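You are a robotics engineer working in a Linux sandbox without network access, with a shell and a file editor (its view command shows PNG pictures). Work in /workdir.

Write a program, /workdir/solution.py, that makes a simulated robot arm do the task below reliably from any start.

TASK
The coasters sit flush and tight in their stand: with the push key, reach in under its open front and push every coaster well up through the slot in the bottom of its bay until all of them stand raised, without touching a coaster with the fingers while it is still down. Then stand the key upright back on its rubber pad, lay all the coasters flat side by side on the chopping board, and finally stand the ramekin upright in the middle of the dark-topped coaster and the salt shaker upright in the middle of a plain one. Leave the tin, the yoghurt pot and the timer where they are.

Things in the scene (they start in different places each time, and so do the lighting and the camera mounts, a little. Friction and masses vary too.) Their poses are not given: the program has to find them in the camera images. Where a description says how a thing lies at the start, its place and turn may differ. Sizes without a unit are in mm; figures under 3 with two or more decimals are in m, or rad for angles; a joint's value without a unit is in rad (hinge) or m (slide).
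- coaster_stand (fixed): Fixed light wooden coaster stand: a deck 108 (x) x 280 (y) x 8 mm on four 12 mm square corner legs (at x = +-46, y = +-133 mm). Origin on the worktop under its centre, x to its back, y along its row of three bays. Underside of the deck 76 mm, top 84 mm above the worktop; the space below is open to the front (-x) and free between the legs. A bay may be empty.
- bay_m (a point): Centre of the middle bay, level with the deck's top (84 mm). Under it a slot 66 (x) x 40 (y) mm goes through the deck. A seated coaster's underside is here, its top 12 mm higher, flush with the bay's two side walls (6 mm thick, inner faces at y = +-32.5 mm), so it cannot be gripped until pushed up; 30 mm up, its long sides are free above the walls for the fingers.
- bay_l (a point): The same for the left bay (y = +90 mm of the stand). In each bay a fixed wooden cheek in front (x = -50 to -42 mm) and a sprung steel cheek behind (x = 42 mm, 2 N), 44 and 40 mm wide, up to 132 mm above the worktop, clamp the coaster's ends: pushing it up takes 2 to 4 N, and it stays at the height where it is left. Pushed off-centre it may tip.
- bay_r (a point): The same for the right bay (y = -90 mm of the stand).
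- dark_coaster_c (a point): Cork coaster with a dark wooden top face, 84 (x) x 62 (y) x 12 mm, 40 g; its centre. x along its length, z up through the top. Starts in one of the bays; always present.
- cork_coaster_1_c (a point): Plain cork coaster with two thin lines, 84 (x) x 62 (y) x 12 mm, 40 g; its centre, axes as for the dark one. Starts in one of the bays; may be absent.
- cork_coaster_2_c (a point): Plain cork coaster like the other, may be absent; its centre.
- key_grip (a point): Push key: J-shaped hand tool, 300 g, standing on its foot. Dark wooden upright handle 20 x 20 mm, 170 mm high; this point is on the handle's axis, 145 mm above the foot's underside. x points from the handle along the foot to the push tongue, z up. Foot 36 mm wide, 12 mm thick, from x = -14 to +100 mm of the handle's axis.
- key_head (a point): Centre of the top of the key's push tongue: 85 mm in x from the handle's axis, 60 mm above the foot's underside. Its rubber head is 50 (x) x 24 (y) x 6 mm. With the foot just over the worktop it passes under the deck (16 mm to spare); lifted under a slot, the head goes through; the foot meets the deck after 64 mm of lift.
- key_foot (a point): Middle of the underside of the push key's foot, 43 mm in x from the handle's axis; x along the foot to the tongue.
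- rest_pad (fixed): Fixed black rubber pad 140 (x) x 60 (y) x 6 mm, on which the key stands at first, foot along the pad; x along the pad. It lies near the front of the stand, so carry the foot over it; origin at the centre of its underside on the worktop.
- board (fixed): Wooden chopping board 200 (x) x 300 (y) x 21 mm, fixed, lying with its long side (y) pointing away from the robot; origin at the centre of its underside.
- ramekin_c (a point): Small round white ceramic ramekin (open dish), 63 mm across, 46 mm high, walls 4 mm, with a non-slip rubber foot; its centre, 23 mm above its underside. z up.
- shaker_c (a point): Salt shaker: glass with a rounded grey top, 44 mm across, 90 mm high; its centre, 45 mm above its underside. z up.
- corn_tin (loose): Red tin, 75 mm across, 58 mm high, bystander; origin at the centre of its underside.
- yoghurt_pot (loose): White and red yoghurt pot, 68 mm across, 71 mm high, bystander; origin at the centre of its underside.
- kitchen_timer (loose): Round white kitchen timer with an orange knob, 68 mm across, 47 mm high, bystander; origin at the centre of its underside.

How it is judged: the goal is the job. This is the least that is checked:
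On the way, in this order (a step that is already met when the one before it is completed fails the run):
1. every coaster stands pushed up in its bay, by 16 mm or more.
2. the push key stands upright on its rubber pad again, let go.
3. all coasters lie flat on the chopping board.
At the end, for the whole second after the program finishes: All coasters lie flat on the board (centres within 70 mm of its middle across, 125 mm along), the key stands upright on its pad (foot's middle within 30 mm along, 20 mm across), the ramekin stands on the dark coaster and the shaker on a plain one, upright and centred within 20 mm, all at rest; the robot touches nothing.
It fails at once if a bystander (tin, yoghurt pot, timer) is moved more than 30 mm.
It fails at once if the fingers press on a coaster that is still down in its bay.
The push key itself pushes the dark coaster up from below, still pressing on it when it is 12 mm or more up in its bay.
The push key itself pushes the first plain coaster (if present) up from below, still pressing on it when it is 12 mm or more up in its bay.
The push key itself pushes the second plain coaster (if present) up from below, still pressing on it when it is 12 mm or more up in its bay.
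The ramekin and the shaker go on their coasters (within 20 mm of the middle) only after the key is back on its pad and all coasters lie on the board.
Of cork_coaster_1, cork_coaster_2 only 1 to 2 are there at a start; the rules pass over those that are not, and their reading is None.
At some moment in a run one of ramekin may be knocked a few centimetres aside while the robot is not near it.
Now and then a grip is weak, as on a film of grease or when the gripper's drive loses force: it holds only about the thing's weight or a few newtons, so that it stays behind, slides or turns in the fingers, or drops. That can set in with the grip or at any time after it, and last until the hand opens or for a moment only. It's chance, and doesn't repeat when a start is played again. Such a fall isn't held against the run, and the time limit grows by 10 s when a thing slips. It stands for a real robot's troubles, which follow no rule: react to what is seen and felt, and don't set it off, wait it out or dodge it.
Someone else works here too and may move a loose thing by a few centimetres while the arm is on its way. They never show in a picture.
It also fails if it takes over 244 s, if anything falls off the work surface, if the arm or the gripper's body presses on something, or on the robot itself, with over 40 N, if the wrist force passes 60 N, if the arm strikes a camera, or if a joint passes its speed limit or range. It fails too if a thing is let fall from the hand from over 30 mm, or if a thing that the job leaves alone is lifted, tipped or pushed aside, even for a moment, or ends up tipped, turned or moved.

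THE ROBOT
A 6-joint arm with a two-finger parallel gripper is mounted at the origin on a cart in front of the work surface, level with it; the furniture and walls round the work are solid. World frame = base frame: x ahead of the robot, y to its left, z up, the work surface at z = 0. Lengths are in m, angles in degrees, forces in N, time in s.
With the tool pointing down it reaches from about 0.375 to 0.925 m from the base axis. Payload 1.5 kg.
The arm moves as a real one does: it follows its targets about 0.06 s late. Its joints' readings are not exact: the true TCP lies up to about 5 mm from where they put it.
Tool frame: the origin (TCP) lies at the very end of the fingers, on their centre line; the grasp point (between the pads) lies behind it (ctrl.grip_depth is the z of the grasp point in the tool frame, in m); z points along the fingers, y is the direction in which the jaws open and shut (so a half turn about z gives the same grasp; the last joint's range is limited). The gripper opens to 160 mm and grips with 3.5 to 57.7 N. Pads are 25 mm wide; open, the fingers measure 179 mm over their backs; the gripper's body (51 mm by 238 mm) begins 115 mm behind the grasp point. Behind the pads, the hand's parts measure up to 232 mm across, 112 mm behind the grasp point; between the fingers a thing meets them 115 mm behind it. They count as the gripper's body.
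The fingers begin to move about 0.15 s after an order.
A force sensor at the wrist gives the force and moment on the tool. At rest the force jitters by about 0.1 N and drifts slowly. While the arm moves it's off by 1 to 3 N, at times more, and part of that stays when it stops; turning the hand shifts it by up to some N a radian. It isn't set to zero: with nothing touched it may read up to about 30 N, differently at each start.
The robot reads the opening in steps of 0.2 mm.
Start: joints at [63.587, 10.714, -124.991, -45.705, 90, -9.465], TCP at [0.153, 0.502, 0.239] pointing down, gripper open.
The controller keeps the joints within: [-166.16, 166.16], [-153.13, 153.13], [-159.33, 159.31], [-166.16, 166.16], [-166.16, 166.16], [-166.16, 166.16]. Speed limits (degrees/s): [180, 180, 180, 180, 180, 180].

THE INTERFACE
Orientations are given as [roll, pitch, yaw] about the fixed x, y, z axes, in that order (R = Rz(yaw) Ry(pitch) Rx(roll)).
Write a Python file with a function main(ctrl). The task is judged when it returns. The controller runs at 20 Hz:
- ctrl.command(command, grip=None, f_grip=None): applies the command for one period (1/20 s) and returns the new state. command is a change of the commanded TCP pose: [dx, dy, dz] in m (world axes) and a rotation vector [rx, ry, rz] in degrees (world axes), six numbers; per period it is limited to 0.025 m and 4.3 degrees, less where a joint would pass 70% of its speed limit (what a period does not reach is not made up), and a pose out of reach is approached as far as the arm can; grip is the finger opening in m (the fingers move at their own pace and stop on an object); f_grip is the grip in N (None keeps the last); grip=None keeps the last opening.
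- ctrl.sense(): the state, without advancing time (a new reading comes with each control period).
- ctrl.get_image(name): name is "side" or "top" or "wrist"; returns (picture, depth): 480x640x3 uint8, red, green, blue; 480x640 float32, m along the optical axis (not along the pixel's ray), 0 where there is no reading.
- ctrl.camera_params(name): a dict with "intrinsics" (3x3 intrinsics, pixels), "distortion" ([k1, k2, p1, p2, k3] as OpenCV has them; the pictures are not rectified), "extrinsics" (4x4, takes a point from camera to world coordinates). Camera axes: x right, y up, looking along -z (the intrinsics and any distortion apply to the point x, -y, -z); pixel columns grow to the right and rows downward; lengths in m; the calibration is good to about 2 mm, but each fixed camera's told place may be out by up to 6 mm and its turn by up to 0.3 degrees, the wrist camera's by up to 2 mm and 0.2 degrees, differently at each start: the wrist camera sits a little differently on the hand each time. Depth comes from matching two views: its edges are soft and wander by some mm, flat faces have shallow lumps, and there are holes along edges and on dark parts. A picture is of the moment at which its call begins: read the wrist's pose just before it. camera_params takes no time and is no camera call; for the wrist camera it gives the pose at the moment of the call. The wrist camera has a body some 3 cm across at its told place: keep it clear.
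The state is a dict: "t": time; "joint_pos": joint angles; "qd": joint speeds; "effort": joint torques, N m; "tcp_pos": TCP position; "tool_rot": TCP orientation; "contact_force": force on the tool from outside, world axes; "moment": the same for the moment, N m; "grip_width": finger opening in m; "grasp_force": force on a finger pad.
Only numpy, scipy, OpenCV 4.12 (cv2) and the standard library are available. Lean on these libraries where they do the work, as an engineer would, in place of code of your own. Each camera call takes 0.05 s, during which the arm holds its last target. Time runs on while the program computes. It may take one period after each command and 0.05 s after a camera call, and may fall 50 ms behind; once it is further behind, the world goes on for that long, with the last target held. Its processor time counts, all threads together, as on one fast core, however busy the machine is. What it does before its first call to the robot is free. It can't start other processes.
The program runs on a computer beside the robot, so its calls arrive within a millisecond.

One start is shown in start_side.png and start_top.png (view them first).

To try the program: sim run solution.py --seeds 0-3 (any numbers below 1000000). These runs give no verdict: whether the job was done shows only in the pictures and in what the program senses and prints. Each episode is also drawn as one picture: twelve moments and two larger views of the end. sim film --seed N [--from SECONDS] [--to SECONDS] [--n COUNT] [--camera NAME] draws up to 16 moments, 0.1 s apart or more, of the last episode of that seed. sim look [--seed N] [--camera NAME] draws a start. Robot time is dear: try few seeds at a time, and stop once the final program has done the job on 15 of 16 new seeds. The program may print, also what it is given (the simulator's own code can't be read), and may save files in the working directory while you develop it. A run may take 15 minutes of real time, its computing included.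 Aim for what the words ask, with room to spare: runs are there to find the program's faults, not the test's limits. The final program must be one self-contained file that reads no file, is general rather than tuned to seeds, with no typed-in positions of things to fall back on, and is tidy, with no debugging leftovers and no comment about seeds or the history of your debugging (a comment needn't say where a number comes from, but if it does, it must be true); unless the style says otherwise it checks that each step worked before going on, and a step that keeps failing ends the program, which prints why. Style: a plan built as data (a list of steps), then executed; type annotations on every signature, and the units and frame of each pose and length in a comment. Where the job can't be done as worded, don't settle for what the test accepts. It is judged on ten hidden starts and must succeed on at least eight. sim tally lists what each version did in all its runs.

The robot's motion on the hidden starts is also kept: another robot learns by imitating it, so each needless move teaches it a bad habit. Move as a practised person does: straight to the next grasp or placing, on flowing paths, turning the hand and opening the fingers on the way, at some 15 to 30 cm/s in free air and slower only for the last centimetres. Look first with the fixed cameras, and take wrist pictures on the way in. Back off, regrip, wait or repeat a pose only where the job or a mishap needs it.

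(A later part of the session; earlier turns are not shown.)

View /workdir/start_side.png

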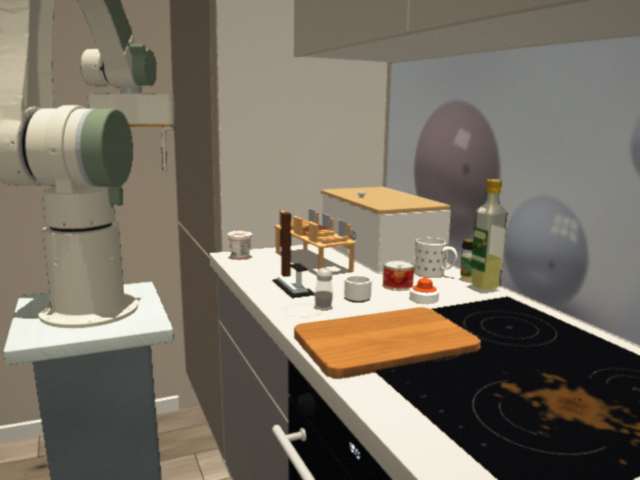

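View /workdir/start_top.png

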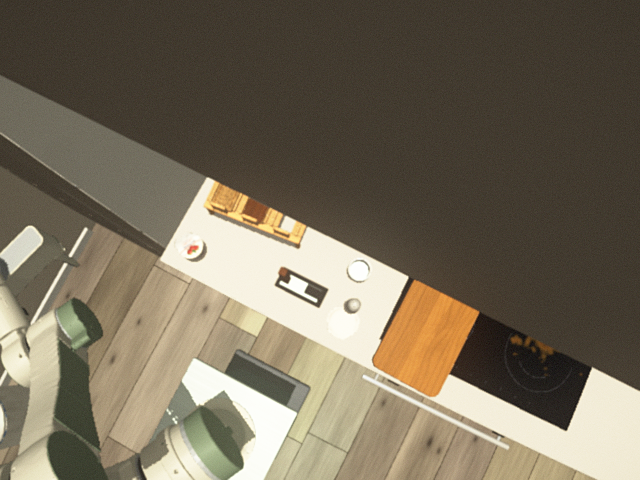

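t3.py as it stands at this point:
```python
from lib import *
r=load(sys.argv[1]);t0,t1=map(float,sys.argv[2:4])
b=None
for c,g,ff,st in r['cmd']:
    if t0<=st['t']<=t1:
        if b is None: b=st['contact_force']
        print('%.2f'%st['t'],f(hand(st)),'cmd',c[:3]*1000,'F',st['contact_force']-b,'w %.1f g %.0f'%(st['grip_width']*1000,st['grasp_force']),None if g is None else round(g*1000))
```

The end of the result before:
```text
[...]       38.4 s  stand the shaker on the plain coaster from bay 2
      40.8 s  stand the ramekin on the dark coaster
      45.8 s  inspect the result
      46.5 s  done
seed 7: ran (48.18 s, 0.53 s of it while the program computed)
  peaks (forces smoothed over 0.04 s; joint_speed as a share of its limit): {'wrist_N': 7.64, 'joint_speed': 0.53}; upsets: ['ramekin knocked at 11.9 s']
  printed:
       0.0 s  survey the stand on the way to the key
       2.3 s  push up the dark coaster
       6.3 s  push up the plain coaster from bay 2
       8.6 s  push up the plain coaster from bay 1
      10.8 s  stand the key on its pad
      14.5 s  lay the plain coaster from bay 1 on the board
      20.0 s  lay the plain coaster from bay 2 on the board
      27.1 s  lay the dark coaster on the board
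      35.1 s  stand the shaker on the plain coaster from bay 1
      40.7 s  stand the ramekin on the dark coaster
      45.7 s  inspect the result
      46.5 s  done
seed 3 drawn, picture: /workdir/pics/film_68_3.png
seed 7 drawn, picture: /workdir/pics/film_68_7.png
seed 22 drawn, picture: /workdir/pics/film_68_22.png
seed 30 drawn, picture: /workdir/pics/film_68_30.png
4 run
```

```bash
cd /workdir && python3 rep.py 3 33 41 | cut -c1-150; python3 rep.py 22 0 42 | grep -v "find_coaster\|slip" | cut -c1-150; python3 t3.py 22 16.3 17.5;  python3 t3.py 22 30.5 31.3
```

View /workdir/m.png

View /workdir/m2.png

```text
 33.77 find    pic24  shaker                   [ 453.  -191.6   -0.5    0.     0.     0. ] d [-1.   0.4 -0.7  0.   0.   0. ] True 47ms
 35.33 follow  pic25  shaker                   [ 448.2 -191.1   14.2    0.1    4.6    0.5] d [-4.4  0.3  1.2  0.   4.4  0.3] True 25ms
 35.33 slip    pic25  None                     None d None 5.2 26ms
 35.62 follow  pic26  shaker                   [ 454.2 -196.8   31.8    0.1    4.5    0.4] d [-0.2  0.  -0.   0.   0.1  0. ] True 35ms
 35.62 slip    pic26  None                     None d None 0.2 36ms
 37.23 follow  pic27  shaker                   [ 454.6 -197.     0.7    0.1    4.9    0.3] d [-0.5  0.   0.1  0.   5.1  0.4] True 64ms
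 38.83 follow  pic28  shaker                   [ 454.4 -197.7   12.7    0.2    5.1    0.4] d [-0.5 -0.4 -1.   0.   0.  -0. ] True 35ms
 38.83 slip    pic28  None                     None d None 1.2 36ms
 39.83 follow  pic29  shaker                   [ 589.7 -351.3   69.6    0.2    0.3    0. ] d [-0.5 -0.4 -1.  -0.  -0.1  0. ] True 40ms
 39.83 slip    pic29  None                     None d None 1.2 42ms
 39.83 find_coaster pic29  plain coaster from bay 2 [ 599.9 -361.9   19.9   -4.4    0.1    0.2] d [-0.7  0.8 -0.3  0.6  0.1 -0.3] True 14ms
 40.83 find    pic30  shaker                   [ 603.  -362.    32.1    0.     0.     0. ] d [ 2.2  0.2 -1.1 -0.2  0.1  0.1] True 56ms
  2.50 find    pic2   key                      [456.4  48.4   4.3 -92.9   0.    0. ] d [-4.6  1.9 -2.9  1.8  0.   0. ] True 47ms
  3.05 find    pic3   key                      [456.8  49.    4.5 -93.4   0.    0. ] d [ 0.4  0.6  0.2 -0.5  0.   0. ] True 37ms
  4.50 follow  pic4   key                      [455.6  49.2   5.7 -93.4  -0.    0.1] d [-0.9  0.1  0.6 -0.   0.   0.1] True 26ms
  4.65 follow  pic5   key                      [455.   49.2   6.6 -93.2  -0.    0. ] d [-1.   0.1  0.3 -0.   0.   0.1] True 24ms
  4.80 follow  pic6   key                      [454.4  49.    7.2 -91.7  -0.   -0.4] d [-1.9  0.1 -0.6  0.  -0.  -0.3] True 24ms
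  4.95 follow  pic7   key                      [455.8  48.3   7.9 -87.7   0.   -0.4] d [-2.  -0.1 -0.8  0.  -0.  -0.4] True 31ms
  5.10 follow  pic8   key                      [458.8  46.2   7.6 -81.4   0.   -0.3] d [-1.7 -0.3 -1.5  0.  -0.  -0.3] True 23ms
  5.25 follow  pic9   key                      [463.3  43.8   7.1 -73.7   0.    0.3] d [-0.4 -0.1 -2.3 -0.   0.   0.2] True 25ms
  5.40 follow  pic10  key                      [466.8  41.2   6.3 -65.9   0.    0.4] d [-0.  -0.  -3.1 -0.   0.   0.4] True 30ms
  5.55 follow  pic11  key                      [470.   38.6   5.1 -58.    0.    0.5] d [ 0.2  0.1 -4.2 -0.   0.   0.4] True 31ms
  5.85 follow  pic12  key                      [473.3  34.4   5.  -50.1  -0.1  -0. ] d [-0.9 -0.7 -0.4  0.  -0.  -0.6] True 25ms
  6.60 follow  pic13  key                      [473.3  34.3   5.7 -50.2   0.   -2.1] d [-0.3 -0.2  1.5 -0.  -0.  -2.2] True 38ms
  8.45 follow  pic14  key                      [492.2  17.7   8.7   1.4   0.1  -1.9] d [-0.   0.8  0.3 -0.  -0.  -1.8] True 40ms
  9.25 find    pic15  dark coaster             [577.   23.7 116.3   5.1   0.3  -2.1] d [-3.   0.9 33.9  0.1  0.3 -2.1] True 22ms
  9.25 follow  pic15  key                      [494.8  16.6  56.1   5.   -0.   -1.8] d [-0.1  0.8  0.4 -0.  -0.  -1.8] True 41ms
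 10.70 follow  pic16  key                      [500.  -69.4   9.8   4.8  -0.1  -1.9] d [-0.1  0.7  0.3 -0.  -0.  -1.8] True 39ms
 11.50 find    pic17  plain coaster from bay 1 [585.1 -66.  115.8   4.8   0.2  -1.9] d [-2.7  0.8 33.5 -0.1  0.2 -1.9] True 12ms
 11.50 follow  pic17  key                      [502.9 -72.8  56.    5.   -0.   -1.7] d [-0.1  1.   0.2 -0.  -0.  -1.7] True 28ms
 13.60 follow  pic18  key                      [460.1  39.7   8.9 -85.4   0.1  -1.8] d [ 0.9  0.1  0.2 -0.  -0.  -1.8] True 33ms
 14.50 find    pic19  key                      [460.   43.7   5.2 -90.8   0.    0. ] d [ 2.1  0.3 -0.1 -1.9  0.  -0.2] True 67ms
 16.00 find    pic20  plain coaster from bay 1 [587.1 -67.5 116.5   4.5   0.2  -2.1] d [ 2.1 -1.5  0.6 -0.3  0.  -0.2] True 25ms
 18.25 find    pic22  plain coaster from bay 1 [587.9 -66.8 116.3   4.5  -0.1  -2.3] d [ -1.2   1.2 -20.4  -0.   -0.1  -2.3] True 41ms
 18.80 find    pic23  plain coaster from bay 1 [586.1 -66.6 116.3   4.3  -0.1  -2.4] d [-1.9  0.2  0.  -0.2 -0.  -0. ] True 23ms
 20.00 follow  pic24  plain coaster from bay 1 [586.2 -64.9 127.    4.9  -0.9  -2.6] d [ 0.4  0.5  0.   0.6 -0.8 -0.4] True 21ms
 21.50 follow  pic25  plain coaster from bay 1 [ 547.9 -349.9   67.1   -2.8    0.1   -0.4] d [ 0.8  0.1  0.   0.   0.1 -0.3] True 21ms
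 22.45 find    pic26  plain coaster from bay 1 [ 548.9 -353.3   19.5   -2.2   -0.1    0.2] d [ 0.1  0.4 -0.2  0.5 -0.   0.3] True 25ms
 24.45 find    pic27  dark coaster             [579.8  22.1 117.1   4.1   0.1  -1.9] d [ 2.9 -1.6  0.8 -0.9 -0.1  0.2] True 27ms
 25.65 follow  pic28  dark coaster             [579.2  23.  127.6   4.8  -0.8  -2.3] d [-0.4  0.1 -0.1  0.7 -0.9 -0.5] True 16ms
 27.55 follow  pic29  dark coaster             [ 448.2 -347.1   67.4   -2.4    0.1   -0.5] d [-0.4 -0.  -0.   0.5  0.  -0.4] True 16ms
 28.50 find    pic30  dark coaster             [ 448.1 -348.9   20.3   -2.3   -0.1    0.2] d [-1.1  0.3 -0.3  0.5 -0.   0.3] True 15ms
 29.70 find    pic31  shaker                   [ 459.8 -194.6   -1.3    0.     0.     0. ] d [ 1.8  5.4 -0.6  0.   0.   0. ] True 47ms
 31.25 follow  pic32  shaker                   [ 457.9 -197.2   11.4    0.1    2.    -1.9] d [-2.1 -2.6  0.3 -0.   1.7 -2.1] True 19ms
 31.55 follow  pic33  shaker                   [ 464.2 -207.8   26.5    0.     1.9   -2.2] d [-0.1 -0.2 -0.1 -0.   0.2 -0.2] True 17ms
 33.00 follow  pic34  shaker                   [ 464.5 -207.6   -0.5   -0.1    3.2   -3.8] d [ 0.2  0.3  0.1 -0.1  3.2 -3.8] True 38ms
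 34.25 follow  pic35  shaker                   [ 462.5 -209.3   11.4   -0.1    2.8   -2.5] d [-0.7 -1.2 -0.9  0.  -0.7  1.2] True 39ms
 35.15 follow  pic36  shaker                   [ 540.6 -343.1   70.6   -0.1   -0.5    1. ] d [-0.6 -1.  -1.1 -0.  -0.8  1.3] True 41ms
 36.10 find    pic37  shaker                   [ 549.2 -350.6   31.1    0.     0.     0. ] d [ 0.   2.2 -1.4  0.   0.1  0. ] True 47ms
 37.75 find    pic38  ramekin                  [ 625.3 -175.1   -1.4    0.     0.     0. ] d [-0.7 -3.1 -0.7  0.   0.   0. ] True 35ms
 39.10 follow  pic39  ramekin                  [ 622.1 -175.6   11.6    0.1    0.1    0.7] d [ 0.  -0.2  0.1  0.   0.   0.7] True 39ms
 40.25 follow  pic40  ramekin                  [ 452.9 -336.1   73.8   -0.1   -0.3    0.4] d [-0.  -0.1  0.1  0.   0.   0.6] True 40ms
 41.25 find    pic41  ramekin                  [ 448.  -349.1   31.8    0.     0.     0. ] d [-0.3 -0.8 -0.3 -0.  -0.  -0. ] True 61ms
16.30 [585.7 -65.4 140.5   4.8   0.2  -2. ] cmd [ 0.4 -0.3 -6. ] F [0. 0. 0.] w 77.1 g 0 77
16.35 [585.6 -65.5 133.7   4.8   0.3  -1.9] cmd [ 0.3 -0.2 -5.2] F [-0.6  0.7 -0.8] w 77.1 g 0 77
16.40 [585.6 -65.6 127.9   4.7   0.4  -1.9] cmd [ 0.2 -0.2 -4.1] F [-0.5  2.6 -1.3] w 77.1 g 0 77
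16.45 [585.7 -65.9 123.4   4.7   0.4  -2. ] cmd [ 0.2 -0.1 -2.7] F [-1.9  2.5 -1.5] w 77.1 g 0 0
16.50 [585.9 -66.1 120.3   4.6   0.4  -2. ] cmd [ 0.1 -0.1 -1.7] F [-0.6  1.8 -0.8] w 77.1 g 0 0
16.55 [586.3 -66.4 118.8   4.6   0.4  -2. ] cmd [ 0.  -0.  -0.8] F [-0.3  2.2 -0.8] w 77.1 g 0 0
16.60 [586.8 -66.6 118.6   4.6   0.3  -2. ] cmd [ 0.   0.  -0.3] F [-0.5  2.4 -0.2] w 72.5 g 0 0
16.65 [587.3 -66.9 119.    4.6   0.2  -2.1] cmd [0. 0. 0.] F [-0.2  2.3 -0.1] w 64.5 g 0 0
16.70 [587.4 -67.1 119.2   4.6   0.2  -2.1] cmd [0. 0. 0.] F [-1.   2.2  0.8] w 61.6 g 20 0
16.75 [587.3 -67.2 119.2   4.6   0.2  -2.1] cmd [0. 0. 0.] F [-0.1  1.9 -0.9] w 61.6 g 20 0
16.80 [587.3 -67.1 119.2   4.6   0.2  -2.1] cmd [0.  0.  0.2] F [ 0.3  1.8 -1.1] w 61.6 g 20 0
16.85 [587.3 -67.1 119.2   4.6   0.2  -2.1] cmd [0.  0.  0.6] F [ 1.   1.8 -2.2] w 61.6 g 20 0
16.90 [587.1 -67.2 119.7   4.6   0.2  -2.1] cmd [0.  0.  1.3] F [-0.2  2.3 -1.4] w 61.8 g 5 0
16.95 [586.9 -67.1 120.6   4.6   0.2  -2.1] cmd [0.  0.  2.1] F [-0.5  2.1 -0.9] w 62.0 g 1 0
17.00 [586.2 -67.1 122.1   4.5   0.3  -2.1] cmd [0.  0.  3.2] F [-1.   1.  -1.4] w 62.0 g 1 0
17.05 [585.8 -67.1 124.9   4.5   0.4  -2. ] cmd [0. 0. 4.] F [-0.2  1.5 -0.9] w 62.0 g 1 0
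17.10 [586.  -67.1 129.1   4.5   0.4  -2. ] cmd [-0.  -0.3  4.8] F [ 0.2  0.6 -0. ] w 57.9 g 0 0
17.20 [589.3 -67.8 139.4   4.5  -0.2  -2.2] cmd [-0.2 -1.2  5.2] F [1.6 2.  3.6] w 17.6 g 0 0
17.25 [587.7 -68.3 140.7   4.5   0.1  -2.1] cmd [ 0. -0.  0.] F [-1.2  2.3 -0.9] w 6.2 g 0 0
17.30 [587.7 -69.  142.8   4.5   0.   -2.1] cmd [0. 0. 0.] F [-1.7  1.3  0.5] w 2.1 g 0 0
17.35 [588.6 -69.  143.2   4.5  -0.1  -2.1] cmd [0. 0. 0.] F [1.8 2.2 1.1] w 0.7 g 0 0
17.40 [586.9 -68.9 141.5   4.5   0.2  -2.1] cmd [0. 0. 0.] F [-1.6  2.3 -2.5] w 0.5 g 0 0
17.45 [587.1 -68.7 141.1   4.5   0.2  -2.1] cmd [0. 0. 0.] F [-0.5  2.4 -1.2] w 0.5 g 0 0
17.50 [587.3 -68.8 141.1   4.5   0.2  -2.1] cmd [0.  0.  0.3] F [ 0.1  2.2 -0. ] w 0.5 g 0 0
30.50 [ 458.9 -195.1   21.7   49.9    0.     0.2] cmd [ 0.   0.  -3.2] F [0. 0. 0.] w 62.0 g 0 0
30.55 [ 458.7 -195.    18.    49.9    0.1    0.2] cmd [ 0.   0.  -1.9] F [ 0.2  0.8 -0.3] w 62.0 g 0 0
30.60 [ 458.8 -195.    16.1   49.9    0.     0.2] cmd [ 0.  0. -1.] F [ 0.1  0.3 -0.2] w 62.0 g 0 0
30.65 [ 459.3 -195.1   15.7   49.9    0.     0.1] cmd [ 0.   0.  -0.3] F [-0.4  0.4  0.3] w 57.7 g 0 0
30.70 [ 459.8 -195.2   16.1   50.     0.    -0. ] cmd [0. 0. 0.] F [-0.1  0.4  0.6] w 49.5 g 0 0
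30.75 [ 460.2 -195.2   16.5   50.     0.    -0.1] cmd [0. 0. 0.] F [0.1 0.1 0.6] w 41.3 g 25 0
30.80 [ 460.1 -195.    16.6   50.     0.    -0.1] cmd [0. 0. 0.] F [-0.7  0.5 -0.5] w 41.3 g 25 0
30.85 [ 460.3 -194.9   16.7   50.    -0.    -0.1] cmd [0.  0.  0.2] F [-0.4  0.5 -0.4] w 41.3 g 25 0
30.90 [ 460.5 -195.    17.    50.    -0.    -0.1] cmd [0.  0.  0.7] F [-0.4  0.4 -0.5] w 41.3 g 25 0
30.95 [ 460.5 -195.    17.6   50.    -0.    -0.1] cmd [0.  0.  1.4] F [-0.6  0.3 -0.8] w 41.3 g 25 0
31.00 [ 460.3 -194.9   18.6   50.    -0.    -0.1] cmd [ 0.1 -0.2  2.7] F [-0.4 -0.  -0.7] w 41.3 g 25 0
31.05 [ 459.8 -194.5   20.5   50.     0.     0.1] cmd [ 0.4 -0.8  4.1] F [ 0.9  0.1 -1.4] w 41.3 g 25 0
31.10 [ 459.6 -194.3   23.9   50.     0.     0.2] cmd [ 1.  -1.8  5.3] F [ 0.4  0.1 -0.6] w 41.3 g 25 0
31.15 [ 460.1 -194.9   28.9   50.1    0.     0.3] cmd [ 1.9 -3.3  6.2] F [-0.6  0.8 -0.5] w 41.3 g 25 0
31.25 [ 466.1 -201.4   41.4   50.1   -0.1   -0.5] cmd [ 3.  -5.3  6.8] F [ 1.3 -1.5  5.7] w 41.3 g 25 0
31.30 [ 465.1 -202.4   42.4   50.1   -0.     0.1] cmd [-0.  0.  0.] F [-1.7  1.7 -5.3] w 41.3 g 25 0
```

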